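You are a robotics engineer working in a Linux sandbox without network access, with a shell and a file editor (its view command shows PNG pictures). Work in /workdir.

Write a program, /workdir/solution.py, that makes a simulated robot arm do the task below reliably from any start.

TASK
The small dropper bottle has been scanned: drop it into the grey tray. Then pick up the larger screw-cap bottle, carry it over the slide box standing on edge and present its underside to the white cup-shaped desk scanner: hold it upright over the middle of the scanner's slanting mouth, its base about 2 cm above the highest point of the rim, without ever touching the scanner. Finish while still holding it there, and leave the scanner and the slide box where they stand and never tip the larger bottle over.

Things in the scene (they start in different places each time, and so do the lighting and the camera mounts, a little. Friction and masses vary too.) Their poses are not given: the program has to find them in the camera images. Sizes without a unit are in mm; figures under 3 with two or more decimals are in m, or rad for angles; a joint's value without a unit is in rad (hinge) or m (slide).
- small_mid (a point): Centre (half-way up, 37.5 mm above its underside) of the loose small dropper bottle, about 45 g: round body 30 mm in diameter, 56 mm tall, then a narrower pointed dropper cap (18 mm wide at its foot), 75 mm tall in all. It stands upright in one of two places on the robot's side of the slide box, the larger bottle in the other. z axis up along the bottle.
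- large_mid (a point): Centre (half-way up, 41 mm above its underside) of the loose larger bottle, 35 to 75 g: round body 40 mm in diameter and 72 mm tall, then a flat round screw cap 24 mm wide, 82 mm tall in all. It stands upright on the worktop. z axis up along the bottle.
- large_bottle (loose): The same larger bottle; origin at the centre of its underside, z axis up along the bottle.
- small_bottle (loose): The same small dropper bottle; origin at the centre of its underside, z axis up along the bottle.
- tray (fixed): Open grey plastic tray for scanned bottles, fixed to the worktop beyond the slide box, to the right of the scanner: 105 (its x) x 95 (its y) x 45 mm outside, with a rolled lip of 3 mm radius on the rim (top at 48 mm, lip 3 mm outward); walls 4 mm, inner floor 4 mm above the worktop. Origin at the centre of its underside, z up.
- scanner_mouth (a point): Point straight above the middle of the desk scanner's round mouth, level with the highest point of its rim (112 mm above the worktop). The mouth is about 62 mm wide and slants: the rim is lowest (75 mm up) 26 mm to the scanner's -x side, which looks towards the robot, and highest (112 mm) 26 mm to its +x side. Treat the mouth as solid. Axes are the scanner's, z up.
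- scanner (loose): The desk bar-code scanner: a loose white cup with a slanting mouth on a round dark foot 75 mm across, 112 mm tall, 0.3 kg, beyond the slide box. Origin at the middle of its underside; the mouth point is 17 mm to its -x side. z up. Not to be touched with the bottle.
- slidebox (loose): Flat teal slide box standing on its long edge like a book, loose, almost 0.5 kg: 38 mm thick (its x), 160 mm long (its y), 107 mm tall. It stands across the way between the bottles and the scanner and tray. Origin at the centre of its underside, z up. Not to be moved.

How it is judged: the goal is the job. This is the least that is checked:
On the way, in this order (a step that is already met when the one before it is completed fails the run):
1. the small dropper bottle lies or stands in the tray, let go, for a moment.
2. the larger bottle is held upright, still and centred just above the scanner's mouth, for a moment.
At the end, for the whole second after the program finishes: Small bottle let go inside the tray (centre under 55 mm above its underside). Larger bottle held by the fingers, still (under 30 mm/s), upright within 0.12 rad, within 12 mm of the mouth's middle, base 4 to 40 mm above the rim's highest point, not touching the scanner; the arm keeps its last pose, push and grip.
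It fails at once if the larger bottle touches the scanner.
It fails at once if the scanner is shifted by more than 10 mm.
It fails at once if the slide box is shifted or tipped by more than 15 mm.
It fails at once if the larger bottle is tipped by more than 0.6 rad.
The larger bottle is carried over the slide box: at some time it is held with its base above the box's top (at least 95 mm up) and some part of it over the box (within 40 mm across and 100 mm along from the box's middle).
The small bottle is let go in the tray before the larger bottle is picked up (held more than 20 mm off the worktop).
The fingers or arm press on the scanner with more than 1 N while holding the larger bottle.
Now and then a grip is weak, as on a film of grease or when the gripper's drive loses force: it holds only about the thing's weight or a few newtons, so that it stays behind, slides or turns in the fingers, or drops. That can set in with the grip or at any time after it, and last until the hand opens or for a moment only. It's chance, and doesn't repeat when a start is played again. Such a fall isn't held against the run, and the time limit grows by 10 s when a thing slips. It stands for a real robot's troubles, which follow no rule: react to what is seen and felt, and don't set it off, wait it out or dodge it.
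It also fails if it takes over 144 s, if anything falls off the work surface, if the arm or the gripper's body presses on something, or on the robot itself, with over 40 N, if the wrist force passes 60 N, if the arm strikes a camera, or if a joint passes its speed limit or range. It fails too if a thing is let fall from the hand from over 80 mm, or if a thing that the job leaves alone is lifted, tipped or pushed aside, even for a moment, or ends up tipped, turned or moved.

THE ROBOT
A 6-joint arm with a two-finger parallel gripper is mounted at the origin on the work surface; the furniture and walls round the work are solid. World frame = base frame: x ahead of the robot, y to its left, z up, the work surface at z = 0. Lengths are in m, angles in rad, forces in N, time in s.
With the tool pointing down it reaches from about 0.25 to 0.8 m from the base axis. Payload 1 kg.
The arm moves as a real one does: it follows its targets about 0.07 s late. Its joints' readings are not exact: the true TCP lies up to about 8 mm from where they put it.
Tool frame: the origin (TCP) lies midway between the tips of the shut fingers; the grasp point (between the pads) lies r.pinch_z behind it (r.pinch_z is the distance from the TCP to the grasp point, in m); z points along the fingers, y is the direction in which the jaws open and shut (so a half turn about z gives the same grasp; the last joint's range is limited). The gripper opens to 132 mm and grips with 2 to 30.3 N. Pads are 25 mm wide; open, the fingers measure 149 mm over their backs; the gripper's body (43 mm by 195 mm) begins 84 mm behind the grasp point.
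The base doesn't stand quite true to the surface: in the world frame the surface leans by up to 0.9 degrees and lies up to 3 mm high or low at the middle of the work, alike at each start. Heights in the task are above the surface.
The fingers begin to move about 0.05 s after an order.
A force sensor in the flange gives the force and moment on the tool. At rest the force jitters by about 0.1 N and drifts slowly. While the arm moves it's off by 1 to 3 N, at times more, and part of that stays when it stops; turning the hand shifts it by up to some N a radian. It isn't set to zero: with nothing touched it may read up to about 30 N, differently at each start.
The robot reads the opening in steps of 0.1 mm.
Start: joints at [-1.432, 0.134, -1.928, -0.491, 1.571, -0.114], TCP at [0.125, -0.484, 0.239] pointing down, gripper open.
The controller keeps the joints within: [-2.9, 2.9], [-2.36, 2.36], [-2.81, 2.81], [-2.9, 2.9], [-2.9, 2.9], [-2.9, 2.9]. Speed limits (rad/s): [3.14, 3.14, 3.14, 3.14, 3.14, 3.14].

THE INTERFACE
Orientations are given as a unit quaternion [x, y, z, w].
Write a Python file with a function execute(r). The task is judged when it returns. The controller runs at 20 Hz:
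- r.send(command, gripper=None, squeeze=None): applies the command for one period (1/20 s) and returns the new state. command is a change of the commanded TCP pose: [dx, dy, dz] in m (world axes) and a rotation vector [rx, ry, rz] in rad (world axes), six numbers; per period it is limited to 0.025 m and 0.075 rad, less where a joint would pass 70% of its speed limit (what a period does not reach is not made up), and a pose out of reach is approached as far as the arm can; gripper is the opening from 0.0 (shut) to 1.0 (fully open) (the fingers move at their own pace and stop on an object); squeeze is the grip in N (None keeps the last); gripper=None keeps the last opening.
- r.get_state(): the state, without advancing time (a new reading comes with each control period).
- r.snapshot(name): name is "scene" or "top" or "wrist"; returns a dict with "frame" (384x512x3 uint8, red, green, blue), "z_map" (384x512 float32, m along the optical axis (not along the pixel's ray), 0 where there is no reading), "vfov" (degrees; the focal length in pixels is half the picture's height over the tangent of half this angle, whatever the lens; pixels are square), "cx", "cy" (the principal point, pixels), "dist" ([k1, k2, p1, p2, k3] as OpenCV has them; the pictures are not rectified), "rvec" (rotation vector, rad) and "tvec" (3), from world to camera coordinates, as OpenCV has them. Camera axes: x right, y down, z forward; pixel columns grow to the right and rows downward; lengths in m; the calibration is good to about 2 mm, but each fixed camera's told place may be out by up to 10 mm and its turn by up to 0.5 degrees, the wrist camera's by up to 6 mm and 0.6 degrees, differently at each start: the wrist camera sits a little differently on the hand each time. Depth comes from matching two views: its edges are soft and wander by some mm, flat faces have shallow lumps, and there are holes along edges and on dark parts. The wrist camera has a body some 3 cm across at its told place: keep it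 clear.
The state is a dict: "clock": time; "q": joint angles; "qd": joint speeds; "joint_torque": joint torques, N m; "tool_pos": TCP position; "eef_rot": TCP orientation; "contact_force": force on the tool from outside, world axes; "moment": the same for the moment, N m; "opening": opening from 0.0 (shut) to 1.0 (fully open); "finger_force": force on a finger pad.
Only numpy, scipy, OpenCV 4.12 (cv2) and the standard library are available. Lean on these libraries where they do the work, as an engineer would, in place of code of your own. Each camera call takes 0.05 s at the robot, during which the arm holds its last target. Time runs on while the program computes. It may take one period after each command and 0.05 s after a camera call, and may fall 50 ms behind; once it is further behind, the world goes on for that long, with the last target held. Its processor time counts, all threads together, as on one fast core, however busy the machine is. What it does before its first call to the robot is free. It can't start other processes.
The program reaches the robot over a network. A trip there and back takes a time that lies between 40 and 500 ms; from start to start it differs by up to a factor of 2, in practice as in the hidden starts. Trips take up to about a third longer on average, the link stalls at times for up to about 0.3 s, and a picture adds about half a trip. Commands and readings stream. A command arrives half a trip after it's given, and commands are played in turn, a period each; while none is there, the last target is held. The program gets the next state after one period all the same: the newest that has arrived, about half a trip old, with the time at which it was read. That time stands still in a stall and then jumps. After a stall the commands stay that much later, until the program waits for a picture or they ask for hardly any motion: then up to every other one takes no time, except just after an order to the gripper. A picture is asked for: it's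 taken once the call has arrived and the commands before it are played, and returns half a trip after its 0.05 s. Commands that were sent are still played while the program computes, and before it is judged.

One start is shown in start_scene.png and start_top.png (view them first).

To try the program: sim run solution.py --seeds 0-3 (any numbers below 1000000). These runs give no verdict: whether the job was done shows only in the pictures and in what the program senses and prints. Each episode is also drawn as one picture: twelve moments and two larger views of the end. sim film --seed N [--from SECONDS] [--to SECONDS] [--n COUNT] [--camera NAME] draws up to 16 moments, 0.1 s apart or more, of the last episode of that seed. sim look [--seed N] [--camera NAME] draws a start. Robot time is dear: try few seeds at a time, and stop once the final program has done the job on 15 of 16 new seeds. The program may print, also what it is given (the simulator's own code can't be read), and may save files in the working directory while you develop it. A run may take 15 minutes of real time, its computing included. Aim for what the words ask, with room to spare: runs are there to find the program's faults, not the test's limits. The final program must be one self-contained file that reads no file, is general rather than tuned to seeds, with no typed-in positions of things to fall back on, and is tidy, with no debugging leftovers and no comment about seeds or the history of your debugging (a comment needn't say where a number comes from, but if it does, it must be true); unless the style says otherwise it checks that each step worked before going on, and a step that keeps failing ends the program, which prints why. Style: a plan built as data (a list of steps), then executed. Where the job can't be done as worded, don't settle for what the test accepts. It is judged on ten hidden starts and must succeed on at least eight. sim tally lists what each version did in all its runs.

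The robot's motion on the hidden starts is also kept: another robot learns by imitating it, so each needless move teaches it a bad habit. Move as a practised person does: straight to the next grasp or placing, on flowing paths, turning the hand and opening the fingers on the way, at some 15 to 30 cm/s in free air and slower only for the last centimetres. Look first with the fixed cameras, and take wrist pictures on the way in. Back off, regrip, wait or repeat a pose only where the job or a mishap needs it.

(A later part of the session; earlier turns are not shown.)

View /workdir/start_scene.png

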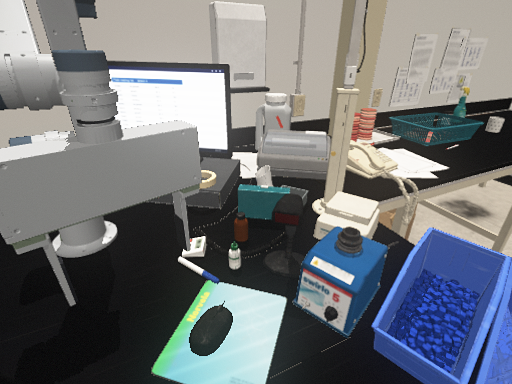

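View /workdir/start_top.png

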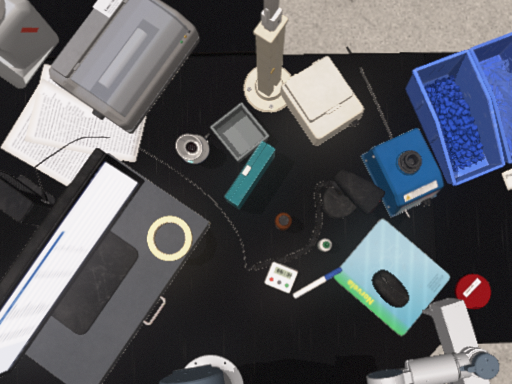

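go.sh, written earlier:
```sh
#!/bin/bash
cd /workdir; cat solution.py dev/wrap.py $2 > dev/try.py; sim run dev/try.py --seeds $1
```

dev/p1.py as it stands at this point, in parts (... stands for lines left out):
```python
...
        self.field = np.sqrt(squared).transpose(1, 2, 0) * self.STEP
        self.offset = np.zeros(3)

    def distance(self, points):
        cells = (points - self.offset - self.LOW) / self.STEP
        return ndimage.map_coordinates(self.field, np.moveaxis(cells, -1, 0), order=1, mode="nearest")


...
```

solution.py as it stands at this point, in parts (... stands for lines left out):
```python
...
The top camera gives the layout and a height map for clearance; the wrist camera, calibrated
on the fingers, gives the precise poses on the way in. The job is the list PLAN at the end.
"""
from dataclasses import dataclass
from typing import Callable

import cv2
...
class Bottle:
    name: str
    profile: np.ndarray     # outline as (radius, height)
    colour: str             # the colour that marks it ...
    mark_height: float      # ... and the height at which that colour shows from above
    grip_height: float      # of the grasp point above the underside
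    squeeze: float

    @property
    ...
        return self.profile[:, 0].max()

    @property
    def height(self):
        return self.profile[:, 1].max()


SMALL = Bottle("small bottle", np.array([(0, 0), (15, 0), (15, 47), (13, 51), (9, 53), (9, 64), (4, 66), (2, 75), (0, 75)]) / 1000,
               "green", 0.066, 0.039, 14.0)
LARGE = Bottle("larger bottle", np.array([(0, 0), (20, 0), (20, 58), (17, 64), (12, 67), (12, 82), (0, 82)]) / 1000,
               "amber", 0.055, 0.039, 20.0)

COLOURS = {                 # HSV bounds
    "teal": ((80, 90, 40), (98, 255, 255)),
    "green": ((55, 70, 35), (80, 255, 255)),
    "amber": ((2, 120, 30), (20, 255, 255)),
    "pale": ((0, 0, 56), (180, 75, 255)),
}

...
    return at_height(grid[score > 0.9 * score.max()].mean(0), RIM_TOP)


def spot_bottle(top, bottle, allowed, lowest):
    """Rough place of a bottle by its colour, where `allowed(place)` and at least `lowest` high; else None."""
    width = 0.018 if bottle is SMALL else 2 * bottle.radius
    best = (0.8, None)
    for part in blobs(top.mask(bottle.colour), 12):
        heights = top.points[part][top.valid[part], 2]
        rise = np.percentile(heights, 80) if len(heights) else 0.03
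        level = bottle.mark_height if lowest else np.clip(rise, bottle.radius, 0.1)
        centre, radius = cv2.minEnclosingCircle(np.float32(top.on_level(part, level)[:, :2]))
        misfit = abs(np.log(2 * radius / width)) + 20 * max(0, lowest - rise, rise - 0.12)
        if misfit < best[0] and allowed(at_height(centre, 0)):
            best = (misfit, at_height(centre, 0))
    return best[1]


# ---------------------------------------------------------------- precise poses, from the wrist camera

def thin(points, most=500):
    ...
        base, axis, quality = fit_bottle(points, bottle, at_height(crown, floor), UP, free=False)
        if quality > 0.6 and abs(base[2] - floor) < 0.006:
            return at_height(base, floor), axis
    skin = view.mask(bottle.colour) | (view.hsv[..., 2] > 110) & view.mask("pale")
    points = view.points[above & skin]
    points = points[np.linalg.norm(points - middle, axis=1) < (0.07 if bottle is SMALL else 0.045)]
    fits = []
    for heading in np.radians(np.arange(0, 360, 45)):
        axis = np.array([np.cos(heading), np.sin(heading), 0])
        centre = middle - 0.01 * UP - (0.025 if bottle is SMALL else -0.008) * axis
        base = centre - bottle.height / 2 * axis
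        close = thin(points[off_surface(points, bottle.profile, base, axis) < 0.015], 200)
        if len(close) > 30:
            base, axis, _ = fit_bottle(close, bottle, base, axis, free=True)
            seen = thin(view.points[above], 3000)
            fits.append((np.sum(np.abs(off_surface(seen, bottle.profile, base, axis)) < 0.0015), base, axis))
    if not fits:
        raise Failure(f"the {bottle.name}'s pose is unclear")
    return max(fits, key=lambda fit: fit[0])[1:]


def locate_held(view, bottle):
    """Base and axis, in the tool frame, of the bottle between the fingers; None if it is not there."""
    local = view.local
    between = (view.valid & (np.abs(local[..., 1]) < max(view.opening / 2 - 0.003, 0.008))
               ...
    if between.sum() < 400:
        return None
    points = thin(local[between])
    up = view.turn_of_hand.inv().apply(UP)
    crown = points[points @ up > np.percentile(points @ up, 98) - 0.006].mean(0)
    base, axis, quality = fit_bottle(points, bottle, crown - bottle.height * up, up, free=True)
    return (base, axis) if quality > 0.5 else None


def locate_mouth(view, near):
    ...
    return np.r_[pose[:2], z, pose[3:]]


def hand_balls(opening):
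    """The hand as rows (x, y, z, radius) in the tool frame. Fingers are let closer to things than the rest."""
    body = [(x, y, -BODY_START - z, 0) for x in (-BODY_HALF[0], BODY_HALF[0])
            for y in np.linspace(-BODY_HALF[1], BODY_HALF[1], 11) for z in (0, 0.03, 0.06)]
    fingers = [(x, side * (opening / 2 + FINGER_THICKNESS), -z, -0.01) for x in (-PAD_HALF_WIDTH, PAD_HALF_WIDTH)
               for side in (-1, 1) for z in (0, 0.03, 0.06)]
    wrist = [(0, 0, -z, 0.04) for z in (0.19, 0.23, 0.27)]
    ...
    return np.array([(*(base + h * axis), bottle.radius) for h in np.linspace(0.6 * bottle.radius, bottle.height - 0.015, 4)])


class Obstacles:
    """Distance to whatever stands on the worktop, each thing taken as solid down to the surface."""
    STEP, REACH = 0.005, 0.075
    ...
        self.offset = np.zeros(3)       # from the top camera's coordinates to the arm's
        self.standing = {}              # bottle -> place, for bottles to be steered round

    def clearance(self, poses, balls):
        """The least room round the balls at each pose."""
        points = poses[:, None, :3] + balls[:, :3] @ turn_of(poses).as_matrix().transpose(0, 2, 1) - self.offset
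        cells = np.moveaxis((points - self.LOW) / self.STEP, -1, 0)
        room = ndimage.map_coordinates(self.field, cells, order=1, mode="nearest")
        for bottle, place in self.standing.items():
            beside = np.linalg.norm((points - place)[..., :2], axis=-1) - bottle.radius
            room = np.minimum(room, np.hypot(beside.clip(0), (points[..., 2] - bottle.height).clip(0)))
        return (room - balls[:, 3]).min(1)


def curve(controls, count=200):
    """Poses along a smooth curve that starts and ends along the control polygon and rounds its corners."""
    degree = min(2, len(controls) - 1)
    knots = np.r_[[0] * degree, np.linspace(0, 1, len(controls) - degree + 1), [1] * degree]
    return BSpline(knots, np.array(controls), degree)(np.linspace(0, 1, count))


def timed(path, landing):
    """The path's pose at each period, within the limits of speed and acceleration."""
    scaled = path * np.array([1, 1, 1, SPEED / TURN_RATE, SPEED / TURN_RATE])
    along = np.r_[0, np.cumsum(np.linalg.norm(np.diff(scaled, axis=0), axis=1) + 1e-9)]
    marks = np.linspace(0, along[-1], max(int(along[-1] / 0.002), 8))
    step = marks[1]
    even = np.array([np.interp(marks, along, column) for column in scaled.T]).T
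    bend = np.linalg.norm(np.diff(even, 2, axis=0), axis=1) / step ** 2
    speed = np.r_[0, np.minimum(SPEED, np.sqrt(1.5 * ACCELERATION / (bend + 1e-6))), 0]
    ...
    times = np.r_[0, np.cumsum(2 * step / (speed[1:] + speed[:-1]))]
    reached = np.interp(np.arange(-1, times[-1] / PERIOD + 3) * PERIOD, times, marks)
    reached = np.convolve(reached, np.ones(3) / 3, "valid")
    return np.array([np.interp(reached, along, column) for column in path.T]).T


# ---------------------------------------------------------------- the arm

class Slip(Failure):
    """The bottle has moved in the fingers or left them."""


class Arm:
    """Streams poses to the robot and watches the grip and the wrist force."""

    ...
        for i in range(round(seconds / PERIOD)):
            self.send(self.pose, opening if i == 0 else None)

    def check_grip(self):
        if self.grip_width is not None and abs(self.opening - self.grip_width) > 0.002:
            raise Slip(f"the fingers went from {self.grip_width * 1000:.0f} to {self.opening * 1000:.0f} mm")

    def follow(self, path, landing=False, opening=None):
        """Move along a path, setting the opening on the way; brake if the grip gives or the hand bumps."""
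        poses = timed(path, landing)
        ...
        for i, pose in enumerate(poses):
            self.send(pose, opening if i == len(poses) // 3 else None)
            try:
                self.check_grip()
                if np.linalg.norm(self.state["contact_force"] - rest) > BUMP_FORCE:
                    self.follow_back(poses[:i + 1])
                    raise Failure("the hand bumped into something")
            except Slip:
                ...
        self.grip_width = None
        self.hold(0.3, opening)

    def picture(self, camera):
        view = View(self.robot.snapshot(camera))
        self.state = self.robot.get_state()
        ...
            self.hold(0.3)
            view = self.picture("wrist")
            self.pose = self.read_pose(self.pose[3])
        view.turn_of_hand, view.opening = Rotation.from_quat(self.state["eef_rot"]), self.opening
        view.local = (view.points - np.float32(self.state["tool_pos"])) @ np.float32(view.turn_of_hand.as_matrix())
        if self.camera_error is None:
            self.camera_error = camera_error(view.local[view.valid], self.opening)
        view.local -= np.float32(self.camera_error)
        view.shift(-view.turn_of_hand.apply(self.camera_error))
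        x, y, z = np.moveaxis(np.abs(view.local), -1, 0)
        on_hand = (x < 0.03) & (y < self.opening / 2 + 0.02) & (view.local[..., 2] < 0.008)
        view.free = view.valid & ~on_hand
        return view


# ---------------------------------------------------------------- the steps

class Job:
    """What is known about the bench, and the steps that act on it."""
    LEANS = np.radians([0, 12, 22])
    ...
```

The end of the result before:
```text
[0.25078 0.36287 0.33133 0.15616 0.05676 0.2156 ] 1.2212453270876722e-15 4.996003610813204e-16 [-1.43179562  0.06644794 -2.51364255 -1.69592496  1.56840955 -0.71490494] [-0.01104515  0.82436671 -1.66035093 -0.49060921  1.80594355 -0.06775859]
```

```bash
cd /workdir; python3 - <<'E'
s=open('solution.py').read()
def rep(a,b):
    global s
    assert s.count(a)==1,(s.count(a),a)
    s=s.replace(a,b)
rep("# Motion.\n","""# The arm's links.
SHOULDER_HEIGHT, UPPER_ARM, FOREARM, WRIST_LINK, WRIST_OFFSET, HAND_LENGTH = 0.251, 0.363, 0.331, 0.156, 0.057, 0.216

# Motion.
""")
rep("from dataclasses import","from collections import Counter\nfrom dataclasses import")
rep("from typing import Callable","from typing import Callable, NamedTuple")
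rep('''SMALL = Bottle("small bottle", np.array([(0, 0), (15, 0), (15, 47), (13, 51), (9, 53), (9, 64), (4, 66), (2, 75), (0, 75)]) / 1000,
               "green", 0.066, 0.039, 14.0)
LARGE = Bottle("larger bottle", np.array([(0, 0), (20, 0), (20, 58), (17, 64), (12, 67), (12, 82), (0, 82)]) / 1000,
               "amber", 0.055, 0.039, 20.0)
''','''SMALL = Bottle("small bottle", colour="green", mark_height=0.066, mark_width=0.018, squeeze=14.0, profile=np.array(
    [(0, 0), (15, 0), (15, 47), (13, 51), (9, 53), (9, 64), (4, 66), (2, 75), (0, 75)]) / 1000)
LARGE = Bottle("larger bottle", colour="amber", mark_height=0.055, mark_width=0.04, squeeze=20.0, profile=np.array(
    [(0, 0), (20, 0), (20, 58), (17, 64), (12, 67), (12, 82), (0, 82)]) / 1000)
''')
rep('''    colour: str             # the colour that marks it ...
    mark_height: float      # ... and the height at which that colour shows from above
    grip_height: float      # of the grasp point above the underside
''','''    colour: str             # the colour that marks it,
    mark_height: float      # the height at which that colour shows from above,
    mark_width: float       # and how wide it is there
''')
rep("TRIES = 4\n","""GRIP_HEIGHT = 0.039         # of the grasp point above a standing bottle's underside
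LEANS = np.radians([0, 12, 22])
TRIES = 5
""")
rep("    width = 0.018 if bottle is SMALL else 2 * bottle.radius\n","")
rep("np.log(2 * radius / width)","np.log(2 * radius / bottle.mark_width)")
a=s.index("def spot_bottle");b=s.index("# ---------------------------------------------------------------- precise")
s=s[:a]+'''def spot_bottle(view, bottle, allowed, standing=False):
    """Rough place of a bottle by its colour, among the places that are `allowed`; None if there is none."""
    best = (0.85, None)
    for part in blobs(view.mask(bottle.colour), 12):
        heights = view.points[part][view.valid[part], 2]
        rise = np.percentile(heights, 80) if len(heights) else 0.03
        level = bottle.mark_height if standing else np.clip(rise, bottle.radius, 0.1)
        centre, radius = cv2.minEnclosingCircle(np.float32(view.on_level(part, level)[:, :2]))
        misfit = abs(np.log(2 * radius / bottle.mark_width)) + 15 * max(0, (0.035 if standing else 0.01) - rise, rise - 0.12)
        if misfit < best[0] and allowed(at_height(centre, 0)):
            best = (misfit, at_height(centre, 0))
    return best[1]


'''+s[b:]
rep('''    skin = view.mask(bottle.colour) | (view.hsv[..., 2] > 110) & view.mask("pale")
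    points = view.points[above & skin]
    points = points[np.linalg.norm(points - middle, axis=1) < (0.07 if bottle is SMALL else 0.045)]
    fits = []
    for heading in np.radians(np.arange(0, 360, 45)):
        axis = np.array([np.cos(heading), np.sin(heading), 0])
        centre = middle - 0.01 * UP - (0.025 if bottle is SMALL else -0.008) * axis
        base = centre - bottle.height / 2 * axis
        close = thin(points[off_surface(points, bottle.profile, base, axis) < 0.015], 200)
        if len(close) > 30:
            base, axis, _ = fit_bottle(close, bottle, base, axis, free=True)
            seen = thin(view.points[above], 3000)
            fits.append((np.sum(np.abs(off_surface(seen, bottle.profile, base, axis)) < 0.0015), base, axis))
    if not fits:
        raise Failure(f"the {bottle.name}'s pose is unclear")
    return max(fits, key=lambda fit: fit[0])[1:]
''','''    points = view.points[above & (view.points[..., 2] > floor + 0.012)]
    return locate_fallen(thin(points[np.linalg.norm(points - middle, axis=1) < 0.075], 1000), bottle, middle)


def locate_fallen(points, bottle, mark):
    """Base and axis of a bottle on its side, whose marking colour is seen about `mark`."""
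    def support(base, axis, band):
        return np.sum(np.abs(off_surface(points, bottle.profile, base, axis)) < band)

    axes = [np.array([np.cos(a), np.sin(a), 0]) for a in np.radians(np.arange(0, 360, 20))]
    guesses = [(mark - 0.75 * bottle.mark_width / 2 * UP - along * axis, axis)
               for axis in axes for along in ((0.06,) if bottle is SMALL else (0.025, 0.035, 0.05))]
    fits = []
    for base, axis in sorted(guesses, key=lambda guess: -support(*guess, 0.004))[:4]:
        close = points[np.abs(off_surface(points, bottle.profile, base, axis)) < 0.01]
        if len(close) > 50:
            fits.append(fit_bottle(close, bottle, base, axis, free=True))
    base, axis, quality = max(fits, key=lambda fit: support(*fit[:2], 0.0015), default=(None, None, 0))
    if quality < 0.45:
        raise Failure(f"the {bottle.name}'s pose is unclear")
    return base, axis


def landing_height(view, bottle, middle, axis):
    """Height of whatever is under the places where the fingers come down beside a lying bottle."""
    points = view.points[view.free]
    beside = np.abs((points - middle) @ unit(np.cross(axis, UP))) - bottle.radius
    under = (np.abs((points - middle) @ unit(at_height(axis, 0))) < 0.018) & (beside > 0.005) & (beside < 0.018)
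    return np.percentile(points[under, 2], 90) if under.any() else middle[2] - bottle.radius
''')
rep('''def locate_held(view, bottle):
    """Base and axis, in the tool frame, of the bottle between the fingers; None if it is not there."""''','''def locate_held(view, bottle, base, axis):
    """Base and axis, in the tool frame, of the bottle last known at (base, axis); None if it is not in the fingers."""''')
rep('''    up = view.turn_of_hand.inv().apply(UP)
    crown = points[points @ up > np.percentile(points @ up, 98) - 0.006].mean(0)
    base, axis, quality = fit_bottle(points, bottle, crown - bottle.height * up, up, free=True)
    return (base, axis) if quality > 0.5 else None
''','''    crown = points[points @ axis > np.percentile(points @ axis, 98) - 0.006].mean(0)
    fits = []
    for swing in (0, -0.4, 0.4):
        guess = Rotation.from_rotvec([0, swing, 0]).apply(axis)
        fits.append(fit_bottle(points, bottle, crown - bottle.height * guess, guess, free=True))
        if fits[-1][2] > 0.8:
            break
    base, axis, quality = max(fits, key=lambda fit: fit[2])
    return (base, axis) if quality > 0.5 else None
''')
rep("def locate_held(view, bottle, base, axis):","def locate_held(view, bottle, axis):")
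rep("of the bottle last known at (base, axis); None if it is not in the fingers.","of the bottle last known to point along `axis`; None if it has gone.")
rep('''    """The hand as rows (x, y, z, radius) in the tool frame. Fingers are let closer to things than the rest."""''','''    """The hand as rows (x, y, z, radius) in the tool frame."""''')
rep("-z, -0.01) for x","-z, finger_radius) for x")
rep("def hand_balls(opening):","def hand_balls(opening, finger_radius=0.0):")
rep("class Obstacles:",'''def arm_reach(poses):
    """For each pose: whether the arm takes it well inside its joints' ranges, and where the forearm ends."""
    fingers = turn_of(poses).apply(UP)
    wrist = poses[:, :3] - HAND_LENGTH * fingers
    radius = np.maximum(np.hypot(wrist[:, 0], wrist[:, 1]), 2 * WRIST_OFFSET)
    swing = np.arctan2(wrist[:, 1], wrist[:, 0]) - np.arcsin(WRIST_OFFSET / radius)
    out = np.c_[np.cos(swing), np.sin(swing), 0 * swing]
    pitch = np.arctan2(-fingers[:, 2], (fingers * out).sum(1))
    end = wrist - WRIST_LINK * (np.sin(pitch)[:, None] * out + np.cos(pitch)[:, None] * UP)
    ahead, above = (end * out).sum(1), end[:, 2] - SHOULDER_HEIGHT
    elbow = np.arccos(np.clip((ahead ** 2 + above ** 2 - UPPER_ARM ** 2 - FOREARM ** 2) / (2 * UPPER_ARM * FOREARM), -1, 1))
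    forearm = np.arctan2(ahead, above) + np.arctan2(UPPER_ARM * np.sin(elbow), FOREARM + UPPER_ARM * np.cos(elbow))
    return (elbow > 0.4) & (elbow < 2.68) & (np.abs(pitch - forearm) < 2.3) & (np.abs(poses[:, 3] - swing) < 2.7), end


class Obstacles:''')
rep('''    def clearance(self, poses, balls):
        """The least room round the balls at each pose."""
        points = poses[:, None, :3] + balls[:, :3] @ turn_of(poses).as_matrix().transpose(0, 2, 1) - self.offset
''','''    def distance(self, points):
        points = points - self.offset
''')
rep('''        return (room - balls[:, 3]).min(1)
''','''        return room

    def clearance(self, poses, balls):
        """The least room round the balls and the forearm's end at each pose; negative if it is out of reach."""
        points = poses[:, None, :3] + balls[:, :3] @ turn_of(poses).as_matrix().transpose(0, 2, 1)
        reachable, forearm_end = arm_reach(poses)
        room = np.minimum((self.distance(points) - balls[:, 3]).min(1), self.distance(forearm_end) - 0.05)
        return np.where(reachable, room, -0.1)
''')
a=s.index("    def follow(self");b=s.index("    def picture(")
s=s[:a]+'''    def follow(self, path, landing=False, opening=None, watch_grip=True):
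        """Move along a path, setting the opening on the way; brake if the grip gives, back off from a bump."""
        poses = timed(path, landing)
        forces = [self.state["contact_force"]]
        for i, pose in enumerate(poses):
            self.send(pose, opening if i == len(poses) * 2 // 5 else None)
            forces.append(self.state["contact_force"])
            if np.linalg.norm(forces[-1] - forces[-12:][0]) > BUMP_FORCE:
                for back in timed(np.vstack([pose, poses[i::-1][:14]]), landing=False):
                    self.send(back)
                raise Failure("the hand bumped into something")
            if watch_grip and self.grip_changed():
                for ahead in i + np.cumsum([0.75, 0.5, 0.25]):
                    self.send(resample(poses, np.arange(len(poses)), ahead))
                self.check_grip()

    def wait_for_fingers(self):
        """Hold still until the closing fingers have stopped."""
        for _ in range(60):
            before = self.state
            self.send(self.pose)
            fresh = self.state["clock"] > before["clock"]
            stopped = abs(self.state["opening"] - before["opening"]) * MAX_OPENING < 0.0003
            if fresh and stopped and (self.state["finger_force"] > 0.3 or self.opening < 0.002):
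                return

    def release(self, opening):
        self.grip_width = None
        self.hold(0.3, opening)

'''+s[b:]
rep('''    def check_grip(self):
        if self.grip_width is not None and abs(self.opening - self.grip_width) > 0.002:
            raise Slip(f"the fingers went from {self.grip_width * 1000:.0f} to {self.opening * 1000:.0f} mm")
''','''    def grip_changed(self):
        return self.grip_width is not None and abs(self.opening - self.grip_width) > 0.002

    def slip(self):
        return Failure(f"the bottle slipped: the fingers went from {self.grip_width * 1000:.0f} to {self.opening * 1000:.0f} mm")
''')
rep("                self.check_grip()\n\n    def wait","                raise self.slip()\n\n    def wait")
rep('''class Slip(Failure):
    """The bottle has moved in the fingers or left them."""


''','')
rep("def timed(",'''def resample(rows, known, wanted):
    return np.array([np.interp(wanted, known, column) for column in rows.T]).T


def timed(''')
rep("np.array([np.interp(marks, along, column) for column in scaled.T]).T","resample(scaled, along, marks)")
rep("np.array([np.interp(reached, along, column) for column in path.T]).T","resample(path, along, reached)")
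rep('''    degree = min(2, len(controls) - 1)
''','''    controls = [controls[0], *(b for a, b in zip(controls, controls[1:-1]) if np.abs(b - a).max() > 1e-6), controls[-1]]
    degree = min(2, len(controls) - 1)
''')
rep('''        view.turn_of_hand, view.opening = Rotation.from_quat(self.state["eef_rot"]), self.opening
        view.local = (view.points - np.float32(self.state["tool_pos"])) @ np.float32(view.turn_of_hand.as_matrix())
''','''        turn = Rotation.from_quat(self.state["eef_rot"])
        view.opening = self.opening
        view.local = (view.points - np.float32(self.state["tool_pos"])) @ np.float32(turn.as_matrix())
''')
rep("view.turn_of_hand.apply(self.camera_error)","turn.apply(self.camera_error)")
rep('''        x, y, z = np.moveaxis(np.abs(view.local), -1, 0)
        on_hand = (x < 0.03) & (y < self.opening / 2 + 0.02) & (view.local[..., 2] < 0.008)
''','''        x, y, z = np.moveaxis(view.local, -1, 0)
        on_hand = (np.abs(x) < 0.03) & (np.abs(y) < self.opening / 2 + 0.02) & (z < 0.008) | (z < -0.08)
''')
s=s[:s.index("class Job:")]+'''class Load(NamedTuple):
    """A bottle in the hand, with its base and axis in the tool frame."""
    bottle: Bottle
    base: np.ndarray
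    axis: np.ndarray

    @property
    def upright_lean(self):
        """The hand's lean at which the bottle is upright."""
        return np.arctan2(self.axis[0], -self.axis[2])


class Job:
    """What is known about the bench, and the steps that act on it."""

    def __init__(self, robot):
        self.arm = Arm(robot)
        self.pinch = np.array([0, 0, -robot.pinch_z])
        self.places, self.homes, self.decoys = {}, {}, {}   # by bottle, in the top camera's coordinates
        self.load = None
        self.registered = False

    def to_arm(self, point):
        return point + self.obstacles.offset

    def in_tray(self, place):
        return np.linalg.norm((place - self.tray)[:2]) < 0.06

    def beyond_box(self, point):
        return (point - self.to_arm(self.box)) @ self.across > 0

    # -- choosing poses and paths

    def best_pose(self, local, target, opening, turns=None, leans=LEANS, prefer=None, floor=-np.inf):
        """(cost, pose) of the roomiest natural pose with the tool's point `local` at `target`.

        It is chosen among the (yaw, lean) pairs `turns`, or else among all yaws at the given leans.
        """
        natural = np.arctan2(target[1], target[0])
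        prefer = natural if prefer is None else prefer
        if turns is None:
            turns = [(prefer + yaw, lean) for yaw in np.radians(np.arange(-150, 151, 5)) for lean in leans]
        poses = np.array([(0, 0, 0, natural + (yaw - natural + np.pi) % (2 * np.pi) - np.pi, lean) for yaw, lean in turns])
        poses[:, :3] = target - turn_of(poses).apply(local)
        poses[:, 2] = np.maximum(poses[:, 2], floor + PAD_HALF_WIDTH * np.abs(np.sin(poses[:, 4])))
        room = self.obstacles.clearance(poses, hand_balls(opening, finger_radius=-0.01))
        cost = 150 * (MARGIN - room).clip(0) + 0.6 * np.abs(poses[:, 3] - prefer) + 1.5 * np.abs(poses[:, 4])
        cost[room < 0.006] = np.inf
        return cost.min(), poses[cost.argmin()]

    @staticmethod
    def cheapest(options, what):
        cost, pose = min(options, key=lambda option: option[0])
        if not np.isfinite(cost):
            raise Failure(f"there is no room for the hand {what}")
        return pose

    def route(self, goal, rise=0.0, sink=0.0, cruise=0.0, via=None):
        """The lowest clear curve to a goal that starts at least `rise` straight up and ends `sink` straight down."""
        start = self.arm.pose
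        balls = np.vstack([hand_balls(max(self.arm.opening, 0.04)), *([load_balls(*self.load)] if self.load else [])])
        best = (-np.inf, None)
        for extra in np.arange(0, 0.16, 0.01):
            level = max(cruise, goal[2] + sink, start[2] + rise if rise else 0) + extra
            leave, arrive = with_z(start, max(level, start[2])), with_z(goal, level)
            climb, descent = leave[2] - start[2], level - goal[2]
            controls = [start]
            if climb > 0:
                controls += [with_z(start, start[2] + np.clip(2 * rise - climb, 0.002, climb)), leave]
            if via is not None:
                controls.append(np.r_[via[:2], level, (start[3:] + goal[3:]) / 2])
            elif climb > 0 and np.linalg.norm((goal - start)[:2]) > 0.2:
                controls += [leave + (arrive - leave) * share for share in (0.3, 0.7)]
            if descent > 0:
                controls += [arrive, with_z(goal, goal[2] + np.clip(2 * sink - descent, 0.002, descent))]
            path = curve([*controls, goal])
            # The ends may be tight; the room has to grow as the path leaves them.
            samples = path[::3]
            moved = np.minimum(*(np.linalg.norm((samples - end)[:, :4] * [1, 1, 0, 0.1], axis=1) for end in (start, goal)))
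            room = self.obstacles.clearance(samples, balls)
            spare = (room - np.minimum(MARGIN, 2 * moved))[moved > 0.004].min(initial=0)
            if spare > -0.003:
                return path
            if spare > best[0] + 0.002:
                best = (spare, path)
        if best[0] < 0.005 - MARGIN:
            raise Failure("there is no clear path")
        return best[1]

    def standing_grasp(self, bottle, base, prefer=None, leans=LEANS):
        """Where to take a standing bottle; the small one so that the hand will also fit in at the tray."""
        options = []
        for lean in leans:
            cost, pose = self.best_pose(self.pinch, base + GRIP_HEIGHT * UP, bottle.opening, leans=[lean], prefer=prefer)
            if bottle is SMALL:
                over_tray = self.to_arm(self.tray) + (TRAY_FLOOR + DROP + GRIP_HEIGHT) * UP
                cost += min(self.best_pose(self.pinch, over_tray, bottle.least_opening, leans=[lean])[0] - 1.5 * lean, 5)
            options.append((cost, pose))
        return self.cheapest(options, f"at the {bottle.name}")

    def fallen_grasp(self, view, bottle, base, axis):
        """Where to take a bottle that lies; the larger one so that the hand can then stand it up."""
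        middle = base + 0.03 * axis
        heading, slope = np.arctan2(axis[1], axis[0]), np.arccos(axis[2])
        floor = min(landing_height(view, bottle, middle, axis) + 0.004, middle[2] + 0.002)
        options = []
        for yaw, to_upright in ((heading, slope), (heading + np.pi, -slope)):
            for lean in np.radians(np.arange(-50, 51, 10)):
                cost, pose = self.best_pose(self.pinch, middle, bottle.least_opening, [(yaw, lean)], floor=floor)
                if bottle is LARGE and np.isfinite(cost):
                    cost += self.stand_pose(self.load_at(pose, bottle, base, axis))[0] if abs(lean + to_upright) < 1.25 else np.inf
                options.append((cost, pose))
        return self.cheapest(options, f"at the fallen {bottle.name}")

    def stand_pose(self, load):
        """(cost, pose) for standing the load where one of the bottles began, its own place for choice."""
        options = []
        for bottle, home in self.homes.items():
            if bottle is load.bottle or bottle not in self.obstacles.standing:
                cost, pose = self.best_pose(load.base, self.to_arm(home) + 0.002 * UP, load.bottle.opening, leans=[load.upright_lean])
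                options.append((cost + (bottle is not load.bottle), pose))
        return min(options, key=lambda option: option[0])

    @staticmethod
    def load_at(pose, bottle, base, axis):
        to_tool = turn_of(pose).inv()
        return Load(bottle, to_tool.apply(base - pose[:3]), to_tool.apply(axis))

    def measure_load(self, view):
        """Update where the bottle sits in the fingers; how far it has moved since it was last measured."""
        bottle, base, axis = self.load
        if self.arm.grip_changed():
            raise self.arm.slip()
        seen = locate_held(view, bottle, axis)
        if seen is None:
            raise Failure(f"the {bottle.name} is not seen in the fingers")
        self.load = Load(bottle, *seen)
        return np.linalg.norm(self.load.base - base)

    # -- the steps of the plan

    def survey(self):
        """Find everything with the top camera and map what stands in the way."""
        top = self.arm.picture("top")
        top.level()
        self.start = self.arm.pose
        self.box, self.along, self.across = find_box(top)
        self.tray = find_tray(top, self.box, self.across)
        self.scanner = find_scanner(top, self.box, self.across)
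        points = top.points[top.valid]
        reach = self.start[:2]
        on_arm = np.clip(points[:, :2] @ reach / (reach @ reach), 0, 1)[:, None] * reach
        keep = np.linalg.norm(points[:, :2] - on_arm, axis=1) > 0.16

        def before_box(place):
            return (place - self.box) @ self.across < -0.03 and np.linalg.norm(place - self.box) < 0.45

        for bottle in (SMALL, LARGE):
            place = spot_bottle(top, bottle, before_box, standing=True)
            if place is None:
                raise Failure(f"the {bottle.name} is not in sight")
            self.places[bottle] = self.homes[bottle] = place
            keep &= np.linalg.norm((points - place)[:, :2], axis=1) > 0.035
            alike = top.points[top.mask(bottle.colour) & top.valid, :2]
            self.decoys[bottle] = alike[np.linalg.norm(alike - place[:2], axis=1) > 0.035]
        box_top = [self.box + a * self.along + b * self.across + (BOX_HEIGHT + 0.003) * UP
                   for a in np.arange(-0.08, 0.081, 0.004) for b in np.arange(-0.018, 0.019, 0.004)]
        self.obstacles = Obstacles(np.vstack([points[keep], box_top]))
        self.obstacles.standing = dict(self.places)

    def approach(self, bottle):
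        """Come above the bottle and take its exact pose with the wrist camera."""
        arm = self.arm
        self.obstacles.standing.pop(bottle, None)
        near = self.to_arm(self.places[bottle])
        at_home = np.linalg.norm(self.places[bottle] - self.homes[bottle]) < 0.03
        above = near + (bottle.height + 0.035) * UP
        if at_home:
            hover = with_z(self.standing_grasp(bottle, near), above[2])
        else:
            options = [self.best_pose(np.zeros(3), above + more * UP, bottle.opening) for more in (0.02, 0.06, 0.12)]
            hover = self.cheapest([(cost + i, pose) for i, (cost, pose) in enumerate(options)], f"over the {bottle.name}")
        arm.follow(self.route(hover, rise=max(near[2] + 0.09 - arm.pose[2], 0)), opening=bottle.opening)
        view = arm.look()
        base, axis = locate_bottle(view, bottle, near)
        if not self.registered:
            self.obstacles.offset, self.registered = base - self.places[bottle], True
        for _ in range(10):
            self.places[bottle] = at_height(base + 0.5 * bottle.height * axis - self.obstacles.offset, 0)
            if axis is UP:
                pose = self.standing_grasp(bottle, base, hover[3], [hover[4]] if at_home else LEANS)
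                break
            before, view = base, arm.look()
            base, axis = locate_bottle(view, bottle, self.to_arm(self.places[bottle]))
            if np.linalg.norm(base - before) < 0.003:
                pose = self.fallen_grasp(view, bottle, base, axis)
                break
        else:
            raise Failure(f"the {bottle.name} keeps rolling")
        self.target = (pose, base, axis)

    def close_on(self, bottle):
        """Come down round the bottle and set the fingers closing."""
        pose, _, axis = self.target
        opening = None if axis is UP else bottle.least_opening
        self.arm.follow(self.route(pose, sink=0.07), landing=True, opening=opening)
        self.arm.send(self.arm.pose, 0.0, bottle.squeeze)

    def confirm_grip(self, bottle):
        arm = self.arm
        arm.wait_for_fingers()
        if abs(arm.opening - 2 * bottle.radius) > 0.004:
            raise Failure(f"the fingers closed to {arm.opening * 1000:.0f} mm, not on the {bottle.name}'s body")
        if arm.state["finger_force"] < 0.5 * bottle.squeeze:
            raise Failure(f"the grip is weak: {arm.state['finger_force']:.1f} N")
        pose, base, axis = self.target
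        arm.grip_width, self.load = arm.opening, self.load_at(pose, bottle, base, axis)
        if bottle is LARGE and axis is not UP:
            raise Failure(f"the {bottle.name} has to be stood up")

    def drop_in_tray(self, bottle, watch_grip=True):
        """Lower the bottle into the middle of the tray, as far as there is room for the hand, and let go."""
        arm = self.arm
        middle = self.load.base + 0.5 * bottle.height * self.load.axis
        upright = abs(turn_of(arm.pose).apply(self.load.axis)[2])
        below = 0.5 * bottle.height * upright + bottle.radius * np.sqrt(max(1 - upright ** 2, 0))
        options = []
        for more in np.arange(0, 0.05, 0.008):
            target = self.to_arm(self.tray) + (TRAY_FLOOR + DROP + below + more) * UP
            cost, pose = self.best_pose(middle, target, bottle.least_opening, leans=[arm.pose[4]])
            options.append((cost + 200 * more, pose))
        pose = self.cheapest(options, "at the tray")
        cruise = 0 if self.beyond_box(arm.pose[:3]) else pose[2] + BOX_HEIGHT + 0.02
        arm.follow(self.route(pose, rise=self.lift(), sink=0.06, cruise=cruise), landing=True, watch_grip=watch_grip)
        arm.release(bottle.least_opening)
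        self.load = None

    def lift(self):
        """How far to go straight up for the fingers to be clear of a bottle that stays behind."""
        return max(self.obstacles.offset[2] + 0.095 - self.arm.pose[2], 0)

    def confirm_in_tray(self, bottle):
        top = self.arm.picture("top")
        top.level()
        if spot_bottle(top, bottle, self.in_tray) is None:
            raise Failure(f"the {bottle.name} is not in the tray")

    def carry_over_box(self, bottle):
        """Carry the bottle over the box to just short of the scanner, and look at both."""
        arm = self.arm
        mouth, box, here = self.to_arm(self.scanner), self.to_arm(self.box), arm.pose[:3]
        via = None
        if not self.beyond_box(here):
            crossing = here + (mouth - here) * ((box - here) @ self.across) / ((mouth - here) @ self.across)
            via = box + np.clip((crossing - box) @ self.along, -0.05, 0.05) * self.along
        way = unit(at_height(mouth - (box if via is None else via), 0))
        heading = np.arctan2(way[1], way[0])
        final = self.best_pose(self.load.base, mouth + GAP * UP, arm.opening, leans=[arm.pose[4]],
                               prefer=np.clip(arm.pose[3], heading - 0.5, heading + 0.5))
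        short = self.cheapest([final], "over the scanner") + np.r_[-0.065 * way + 0.02 * UP, 0, 0]
        arm.follow(self.route(short, rise=self.lift(), via=via))
        view = arm.look()
        moved = self.measure_load(view)
        self.mouth = locate_mouth(view, mouth)
        if moved > 0.018 or moved > 0.006 and self.measure_load(arm.look()) > 0.003:
            raise Failure(f"the {bottle.name} is sliding in the fingers")

    def present(self, bottle):
        """Bring the bottle's base over the mouth, and see that it is there and upright."""
        arm, wanted = self.arm, self.mouth + GAP * UP
        for _ in range(3):
            tilted = abs(self.load.upright_lean - arm.pose[4]) > 0.04
            pose = pose_with(self.load.base, wanted, arm.pose[3], self.load.upright_lean if tilted else arm.pose[4])
            corner = with_z(pose, arm.pose[2]) if arm.pose[2] > pose[2] else with_z(arm.pose, pose[2])
            arm.follow(curve([arm.pose, corner, pose]), landing=True)
            arm.hold(0.3)
            if self.measure_load(arm.look()) > 0.008:
                break
            turn = turn_of(arm.pose)
            miss = arm.state["tool_pos"] + turn.apply(self.load.base) - wanted
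            tilt = np.arccos(min(turn.apply(self.load.axis)[2], 1))
            if np.linalg.norm(miss[:2]) < 0.005 and abs(miss[2]) < 0.006 and tilt < 0.07:
                print(f"presented: {np.linalg.norm(miss[:2]) * 1000:.1f} mm off the middle, "
                      f"{(GAP + miss[2]) * 1000:.0f} mm above the rim, tilted {tilt:.2f} rad")
                return
        raise Failure(f"the {bottle.name} does not stay put in the fingers")

    # -- the steps after a mishap

    def free_hand(self, _):
        """Set down whatever is still held, and bring the open fingers clear of it."""
        arm = self.arm
        if self.load:
            seen = locate_held(arm.look(), self.load.bottle, self.load.axis) if arm.opening > 0.003 else None
            if seen:
                self.load = Load(self.load.bottle, *seen)
            if arm.opening > 0.003:
                self.set_down()
        self.load, arm.grip_width = None, None
        if arm.opening < SMALL.least_opening - 0.003:
            arm.release(arm.opening + 0.02)
        if self.lift():
            arm.follow(curve([arm.pose, with_z(arm.pose, arm.pose[2] + self.lift() + 0.02)]))

    def set_down(self):
        arm, bottle = self.arm, self.load.bottle
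        arm.grip_width = arm.opening
        if bottle is SMALL and (self.beyond_box(arm.pose[:3]) or abs(self.load.upright_lean) > 0.5):
            self.drop_in_tray(bottle, watch_grip=False)
            self.places[bottle] = self.tray
            return
        pose = self.cheapest([self.stand_pose(self.load)], f"to set the {bottle.name} down")
        near = np.linalg.norm((pose - arm.pose)[:4] * [1, 1, 0, 0.1]) < 0.03 and abs(pose[4] - arm.pose[4]) < 0.2
        arm.follow(self.route(pose, rise=0 if near else self.lift(), sink=0.02 if near else 0.06), landing=True)
        self.places[bottle] = at_height(pose[:3] + turn_of(pose).apply(self.load.base) - self.obstacles.offset, 0)
        arm.release(bottle.opening)

    def search(self, bottle):
        """Find a bottle again: under the hand, from above, and from above with the arm out of the way."""
        arm = self.arm

        def is_new(place):
            return (np.linalg.norm(self.decoys[bottle] - place[:2], axis=1).min(initial=1) > 0.012
                    and 0.2 < np.linalg.norm(place) < 0.8)

        for camera in ("wrist", "top", "aside"):
            if camera == "aside":
                arm.follow(self.route(self.start, rise=self.lift()))
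            if camera == "wrist":
                view = arm.look()
                view.shift(-self.obstacles.offset)
            else:
                view = arm.picture("top")
                view.level()
            place = spot_bottle(view, bottle, is_new)
            if place is not None:
                self.places[bottle] = place
                return
        raise Failure(f"the {bottle.name} is nowhere to be seen")


class Step(NamedTuple):
    action: Callable
    bottle: Bottle = None

    def __str__(self):
        return self.action.__name__.replace("_", " ") + (f" ({self.bottle.name})" if self.bottle else "")


PLAN = [
    Step(Job.survey),
    Step(Job.approach, SMALL),
    Step(Job.close_on, SMALL),
    Step(Job.confirm_grip, SMALL),
    Step(Job.drop_in_tray, SMALL),
    Step(Job.approach, LARGE),
    Step(Job.close_on, LARGE),
    Step(Job.confirm_in_tray, SMALL),
    Step(Job.confirm_grip, LARGE),
    Step(Job.carry_over_box, LARGE),
    Step(Job.present, LARGE),
]


def plan_after(failed):
    """The steps that remain after a failure: free the hand, find the bottle, and take it again."""
    if failed.bottle is None:
        return list(PLAN)
    again = PLAN[PLAN.index(Step(Job.approach, failed.bottle)):]
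    return [Step(Job.free_hand, failed.bottle), Step(Job.search, failed.bottle), *again]


def execute(r):
    job, steps, failures = Job(r), list(PLAN), Counter()
    while steps:
        step = steps.pop(0)
        try:
            step.action(job, *([step.bottle] if step.bottle else []))
        except Failure as why:
            failures[step] += 1
            print(f"{step}: {why}")
            if failures[step] == TRIES:
                print(f"giving up: {step} failed {TRIES} times")
                return
            steps = plan_after(step)
        if step == Step(Job.search, SMALL) and job.in_tray(job.places[SMALL]):
            steps = PLAN[PLAN.index(Step(Job.approach, LARGE)):]
'''
rep('''    @property
    def height(self):
        return self.profile[:, 1].max()
''','''    @property
    def height(self):
        return self.profile[:, 1].max()

    @property
    def opening(self):
        """Of the fingers, to come down round it."""
        return 2 * self.radius + 0.036

    @property
    def least_opening(self):
        """The same where room is short."""
        return 2 * self.radius + 0.016
''')
rep("GRIP_HEIGHT = ","DROP = 0.007                # between the tray's floor and the bottle as it is let go\nGRIP_HEIGHT = ")
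open('solution.py','w').write(s)

w=open('dev/wrap.py').read()
w=w.replace("Arm.close","Arm.wait_for_fingers")
open('dev/wrap.py','w').write(w)
E
dev/go.sh 3-8
```

```text
seed 3: stopped at 15.69 s: the program stopped with an error, or used up its computing time (15.69 s, 0.33 s of it while the program computed)
  peaks (forces smoothed over 0.04 s; joint_speed as a share of its limit): {'wrist_N': 1.83, 'joint_speed': 0.35}
  printed:
    Traceback (most recent call last):
      File "/workdir/dev/try.py", line 1042, in execute
        try: _execute(rr)
             ~~~~~~~~^^^^
      File "/workdir/dev/try.py", line 992, in execute
        step.action(job, *([step.bottle] if step.bottle else []))
        ~~~~~~~~~~~^^^^^^^^^^^^^^^^^^^^^^^^^^^^^^^^^^^^^^^^^^^^^^
      File "/workdir/dev/try.py", line 877, in carry_over_box
        moved = self.measure_load(view)
      File "/workdir/dev/try.py", line 1039, in m1
        print('        expected',_f(s.held[1:])); return m0(s,*a,**k)
                                    ^^^^^^
    AttributeError: 'Job' object has no attribute 'held'
       3.27 camera_error [-0.0006, 0.0006, -0.0014]
       3.33 locate_bottle ([0.3869, -0.1872, -0.004], [0.0, 0.0, 1.0])
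       4.88 grasp [0.3869, -0.1872, 0.0235] [-26.   0.] w 29.7 f 14.0
       7.32 release [0.6253, -0.0903, 0.0345] [-3.  0.]
      10.32 locate_bottle ([0.3454, -0.2985, -0.0044], [0.0, 0.0, 1.0])
      11.88 grasp [0.3454, -0.2985, 0.0231] [4. 0.] w 39.6 f 20.0
      end 14.5 19729748032 offset [-0.0024, 0.0047, -0.004] scanner [0.5842, 0.0312, 0.108] pose [25.  0.]
seed 4: stopped at 15.42 s: the program stopped with an error, or used up its computing time (15.42 s, 0.32 s of it while the program computed)
  peaks (forces smoothed over 0.04 s; joint_speed as a share of its limit): {'wrist_N': 1.92, 'joint_speed': 0.34}
  printed:
    Traceback (most recent call last):
      File "/workdir/dev/try.py", line 1042, in execute
        try: _execute(rr)
             ~~~~~~~~^^^^
      File "/workdir/dev/try.py", line 992, in execute
        step.action(job, *([step.bottle] if step.bottle else []))
        ~~~~~~~~~~~^^^^^^^^^^^^^^^^^^^^^^^^^^^^^^^^^^^^^^^^^^^^^^
      File "/workdir/dev/try.py", line 877, in carry_over_box
        moved = self.measure_load(view)
      File "/workdir/dev/try.py", line 1039, in m1
        print('        expected',_f(s.held[1:])); return m0(s,*a,**k)
                                    ^^^^^^
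    AttributeError: 'Job' object has no attribute 'held'
       3.21 camera_error [0.0005, 0.0007, 0.0061]
       3.24 locate_bottle ([0.3328, -0.2813, -0.0052], [0.0, 0.0, 1.0])
       4.90 grasp [0.3328, -0.2813, 0.0223] [-10.   0.] w 29.7 f 14.0
       7.55 release [0.6226, -0.1008, 0.0333] [-4.  0.]
      10.19 locate_bottle ([0.3992, -0.1863, -0.0043], [0.0, 0.0, 1.0])
      11.79 grasp [0.3992, -0.1863, 0.0232] [-10.   0.] w 39.6 f 20.0
      end 14.2 19729231109 offset [0.0051, -0.0082, -0.0052] scanner [0.5753, 0.0428, 0.1068] pose [19.  0.]
seed 5: stopped at 18.46 s: the program stopped with an error, or used up its computing time (18.46 s, 0.31 s of it while the program computed)
  peaks (forces smoothed over 0.04 s; joint_speed as a share of its limit): {'wrist_N': 2.87, 'joint_speed': 0.36}
  printed:
    Traceback (most recent call last):
      File "/workdir/dev/try.py", line 1042, in execute
        try: _execute(rr)
             ~~~~~~~~^^^^
      File "/workdir/dev/try.py", line 992, in execute
        step.action(job, *([step.bottle] if step.bottle else []))
        ~~~~~~~~~~~^^^^^^^^^^^^^^^^^^^^^^^^^^^^^^^^^^^^^^^^^^^^^^
      File "/workdir/dev/try.py", line 877, in carry_over_box
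        moved = self.measure_load(view)
      File "/workdir/dev/try.py", line 1039, in m1
        print('        expected',_f(s.held[1:])); return m0(s,*a,**k)
                                    ^^^^^^
    AttributeError: 'Job' object has no attribute 'held'
       3.81 camera_error [0.0032, 0.0018, 0.0026]
       3.83 locate_bottle ([0.3886, -0.1766, -0.0033], [0.0, 0.0, 1.0])
       5.57 grasp [0.3886, -0.1766, 0.0242] [-24.   0.] w 29.7 f 14.0
       7.96 release [0.6241, -0.0847, 0.0352] [-8.  0.]
      11.34 locate_bottle ([0.3497, -0.2938, -0.0038], [0.0, 0.0, 1.0])
      13.20 grasp [0.3515, -0.2954, 0.024] [-40.  12.] w 39.6 f 20.0
      end 16.5 19730808845 offset [-0.0006, -0.0048, -0.0033] scanner [0.5527, 0.0269, 0.1087] pose [29. 12.]
seed 6: stopped at 16.93 s: the program stopped with an error, or used up its computing time (16.93 s, 0.44 s of it while the program computed)
  peaks (forces smoothed over 0.04 s; joint_speed as a share of its limit): {'wrist_N': 5.79, 'joint_speed': 0.37}
  printed:
    Traceback (most recent call last):
      File "/workdir/dev/try.py", line 1042, in execute
        try: _execute(rr)
             ~~~~~~~~^^^^
      File "/workdir/dev/try.py", line 992, in execute
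        step.action(job, *([step.bottle] if step.bottle else []))
        ~~~~~~~~~~~^^^^^^^^^^^^^^^^^^^^^^^^^^^^^^^^^^^^^^^^^^^^^^
      File "/workdir/dev/try.py", line 877, in carry_over_box
        moved = self.measure_load(view)
      File "/workdir/dev/try.py", line 1039, in m1
        print('        expected',_f(s.held[1:])); return m0(s,*a,**k)
                                    ^^^^^^
    AttributeError: 'Job' object has no attribute 'held'
       3.11 camera_error [-0.0001, 0.0022, -0.0039]
       3.18 locate_bottle ([0.3272, -0.3022, -0.0049], [0.0, 0.0, 1.0])
       4.79 grasp [0.3272, -0.3022, 0.0226] [-68.   0.] w 29.7 f 14.0
       8.47 release [0.6258, -0.0864, 0.0336] [-13.   0.]
      11.28 locate_bottle ([0.3808, -0.169, -0.0043], [0.0, 0.0, 1.0])
      13.06 grasp [0.3808, -0.169, 0.0232] [-24.   0.] w 39.6 f 20.0
      end 15.5 19731500283 offset [-0.0035, 0.0015, -0.0049] scanner [0.5755, 0.0045, 0.1071] pose [13.  0.]
seed 7: stopped at 17.28 s: the program stopped with an error, or used up its computing time (17.28 s, 0.28 s of it while the program computed)
  peaks (forces smoothed over 0.04 s; joint_speed as a share of its limit): {'wrist_N': 5.79, 'joint_speed': 0.37}
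  printed:
    Traceback (most recent call last):
      File "/workdir/dev/try.py", line 1042, in execute
        try: _execute(rr)
             ~~~~~~~~^^^^
      File "/workdir/dev/try.py", line 992, in execute
        step.action(job, *([step.bottle] if step.bottle else []))
        ~~~~~~~~~~~^^^^^^^^^^^^^^^^^^^^^^^^^^^^^^^^^^^^^^^^^^^^^^
      File "/workdir/dev/try.py", line 877, in carry_over_box
        moved = self.measure_load(view)
      File "/workdir/dev/try.py", line 1039, in m1
        print('        expected',_f(s.held[1:])); return m0(s,*a,**k)
                                    ^^^^^^
    AttributeError: 'Job' object has no attribute 'held'
       3.45 camera_error [-0.001, -0.0014, -0.0003]
       3.45 locate_bottle ([0.3847, -0.1912, -0.004], [0.0, 0.0, 1.0])
       5.16 grasp [0.3847, -0.1912, 0.0235] [-26.   0.] w 29.7 f 14.0
       7.60 release [0.6224, -0.0883, 0.0345] [-8.  0.]
      10.82 locate_bottle ([0.3299, -0.3006, -0.0046], [0.0, 0.0, 1.0])
      12.70 grasp [0.3317, -0.3022, 0.0232] [-42.  12.] w 39.6 f 20.0
      end 15.8 19743680531 offset [-0.0069, -0.004, -0.004] scanner [0.5571, -0.0004, 0.108] pose [25. 12.]
seed 8: stopped at 18.88 s: the program stopped with an error, or used up its computing time (18.88 s, 0.28 s of it while the program computed)
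  peaks (forces smoothed over 0.04 s; joint_speed as a share of its limit): {'wrist_N': 3.85, 'joint_speed': 0.36}
  printed:
    Traceback (most recent call last):
      File "/workdir/dev/try.py", line 1042, in execute
        try: _execute(rr)
             ~~~~~~~~^^^^
      File "/workdir/dev/try.py", line 992, in execute
        step.action(job, *([step.bottle] if step.bottle else []))
        ~~~~~~~~~~~^^^^^^^^^^^^^^^^^^^^^^^^^^^^^^^^^^^^^^^^^^^^^^
      File "/workdir/dev/try.py", line 877, in carry_over_box
        moved = self.measure_load(view)
      File "/workdir/dev/try.py", line 1039, in m1
        print('        expected',_f(s.held[1:])); return m0(s,*a,**k)
                                    ^^^^^^
    AttributeError: 'Job' object has no attribute 'held'
       4.09 camera_error [-0.0025, -0.0018, -0.0001]
       4.14 locate_bottle ([0.3892, -0.1885, -0.0023], [0.0, 0.0, 1.0])
       5.84 grasp [0.3892, -0.1885, 0.0252] [-16.  -0.] w 29.7 f 14.0
       8.30 release [0.6172, -0.091, 0.0362] [12. -0.]
      11.87 locate_bottle ([0.3274, -0.2707, -0.0028], [0.0, 0.0, 1.0])
      13.76 grasp [0.3274, -0.2707, 0.0247] [-34.   0.] w 39.6 f 20.0
      end 16.9 19744504622 offset [-0.0012, -0.0005, -0.0023] scanner [0.5615, 0.0108, 0.1097] pose [22.  0.]
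seed 3 drawn, picture: /workdir/pics/film_16_3.png
seed 4 drawn, picture: /workdir/pics/film_16_4.png
seed 5 drawn, picture: /workdir/pics/film_16_5.png
seed 6 drawn, picture: /workdir/pics/film_16_6.png
seed 7 drawn, picture: /workdir/pics/film_16_7.png
seed 8 drawn, picture: /workdir/pics/film_16_8.png
6 run
```

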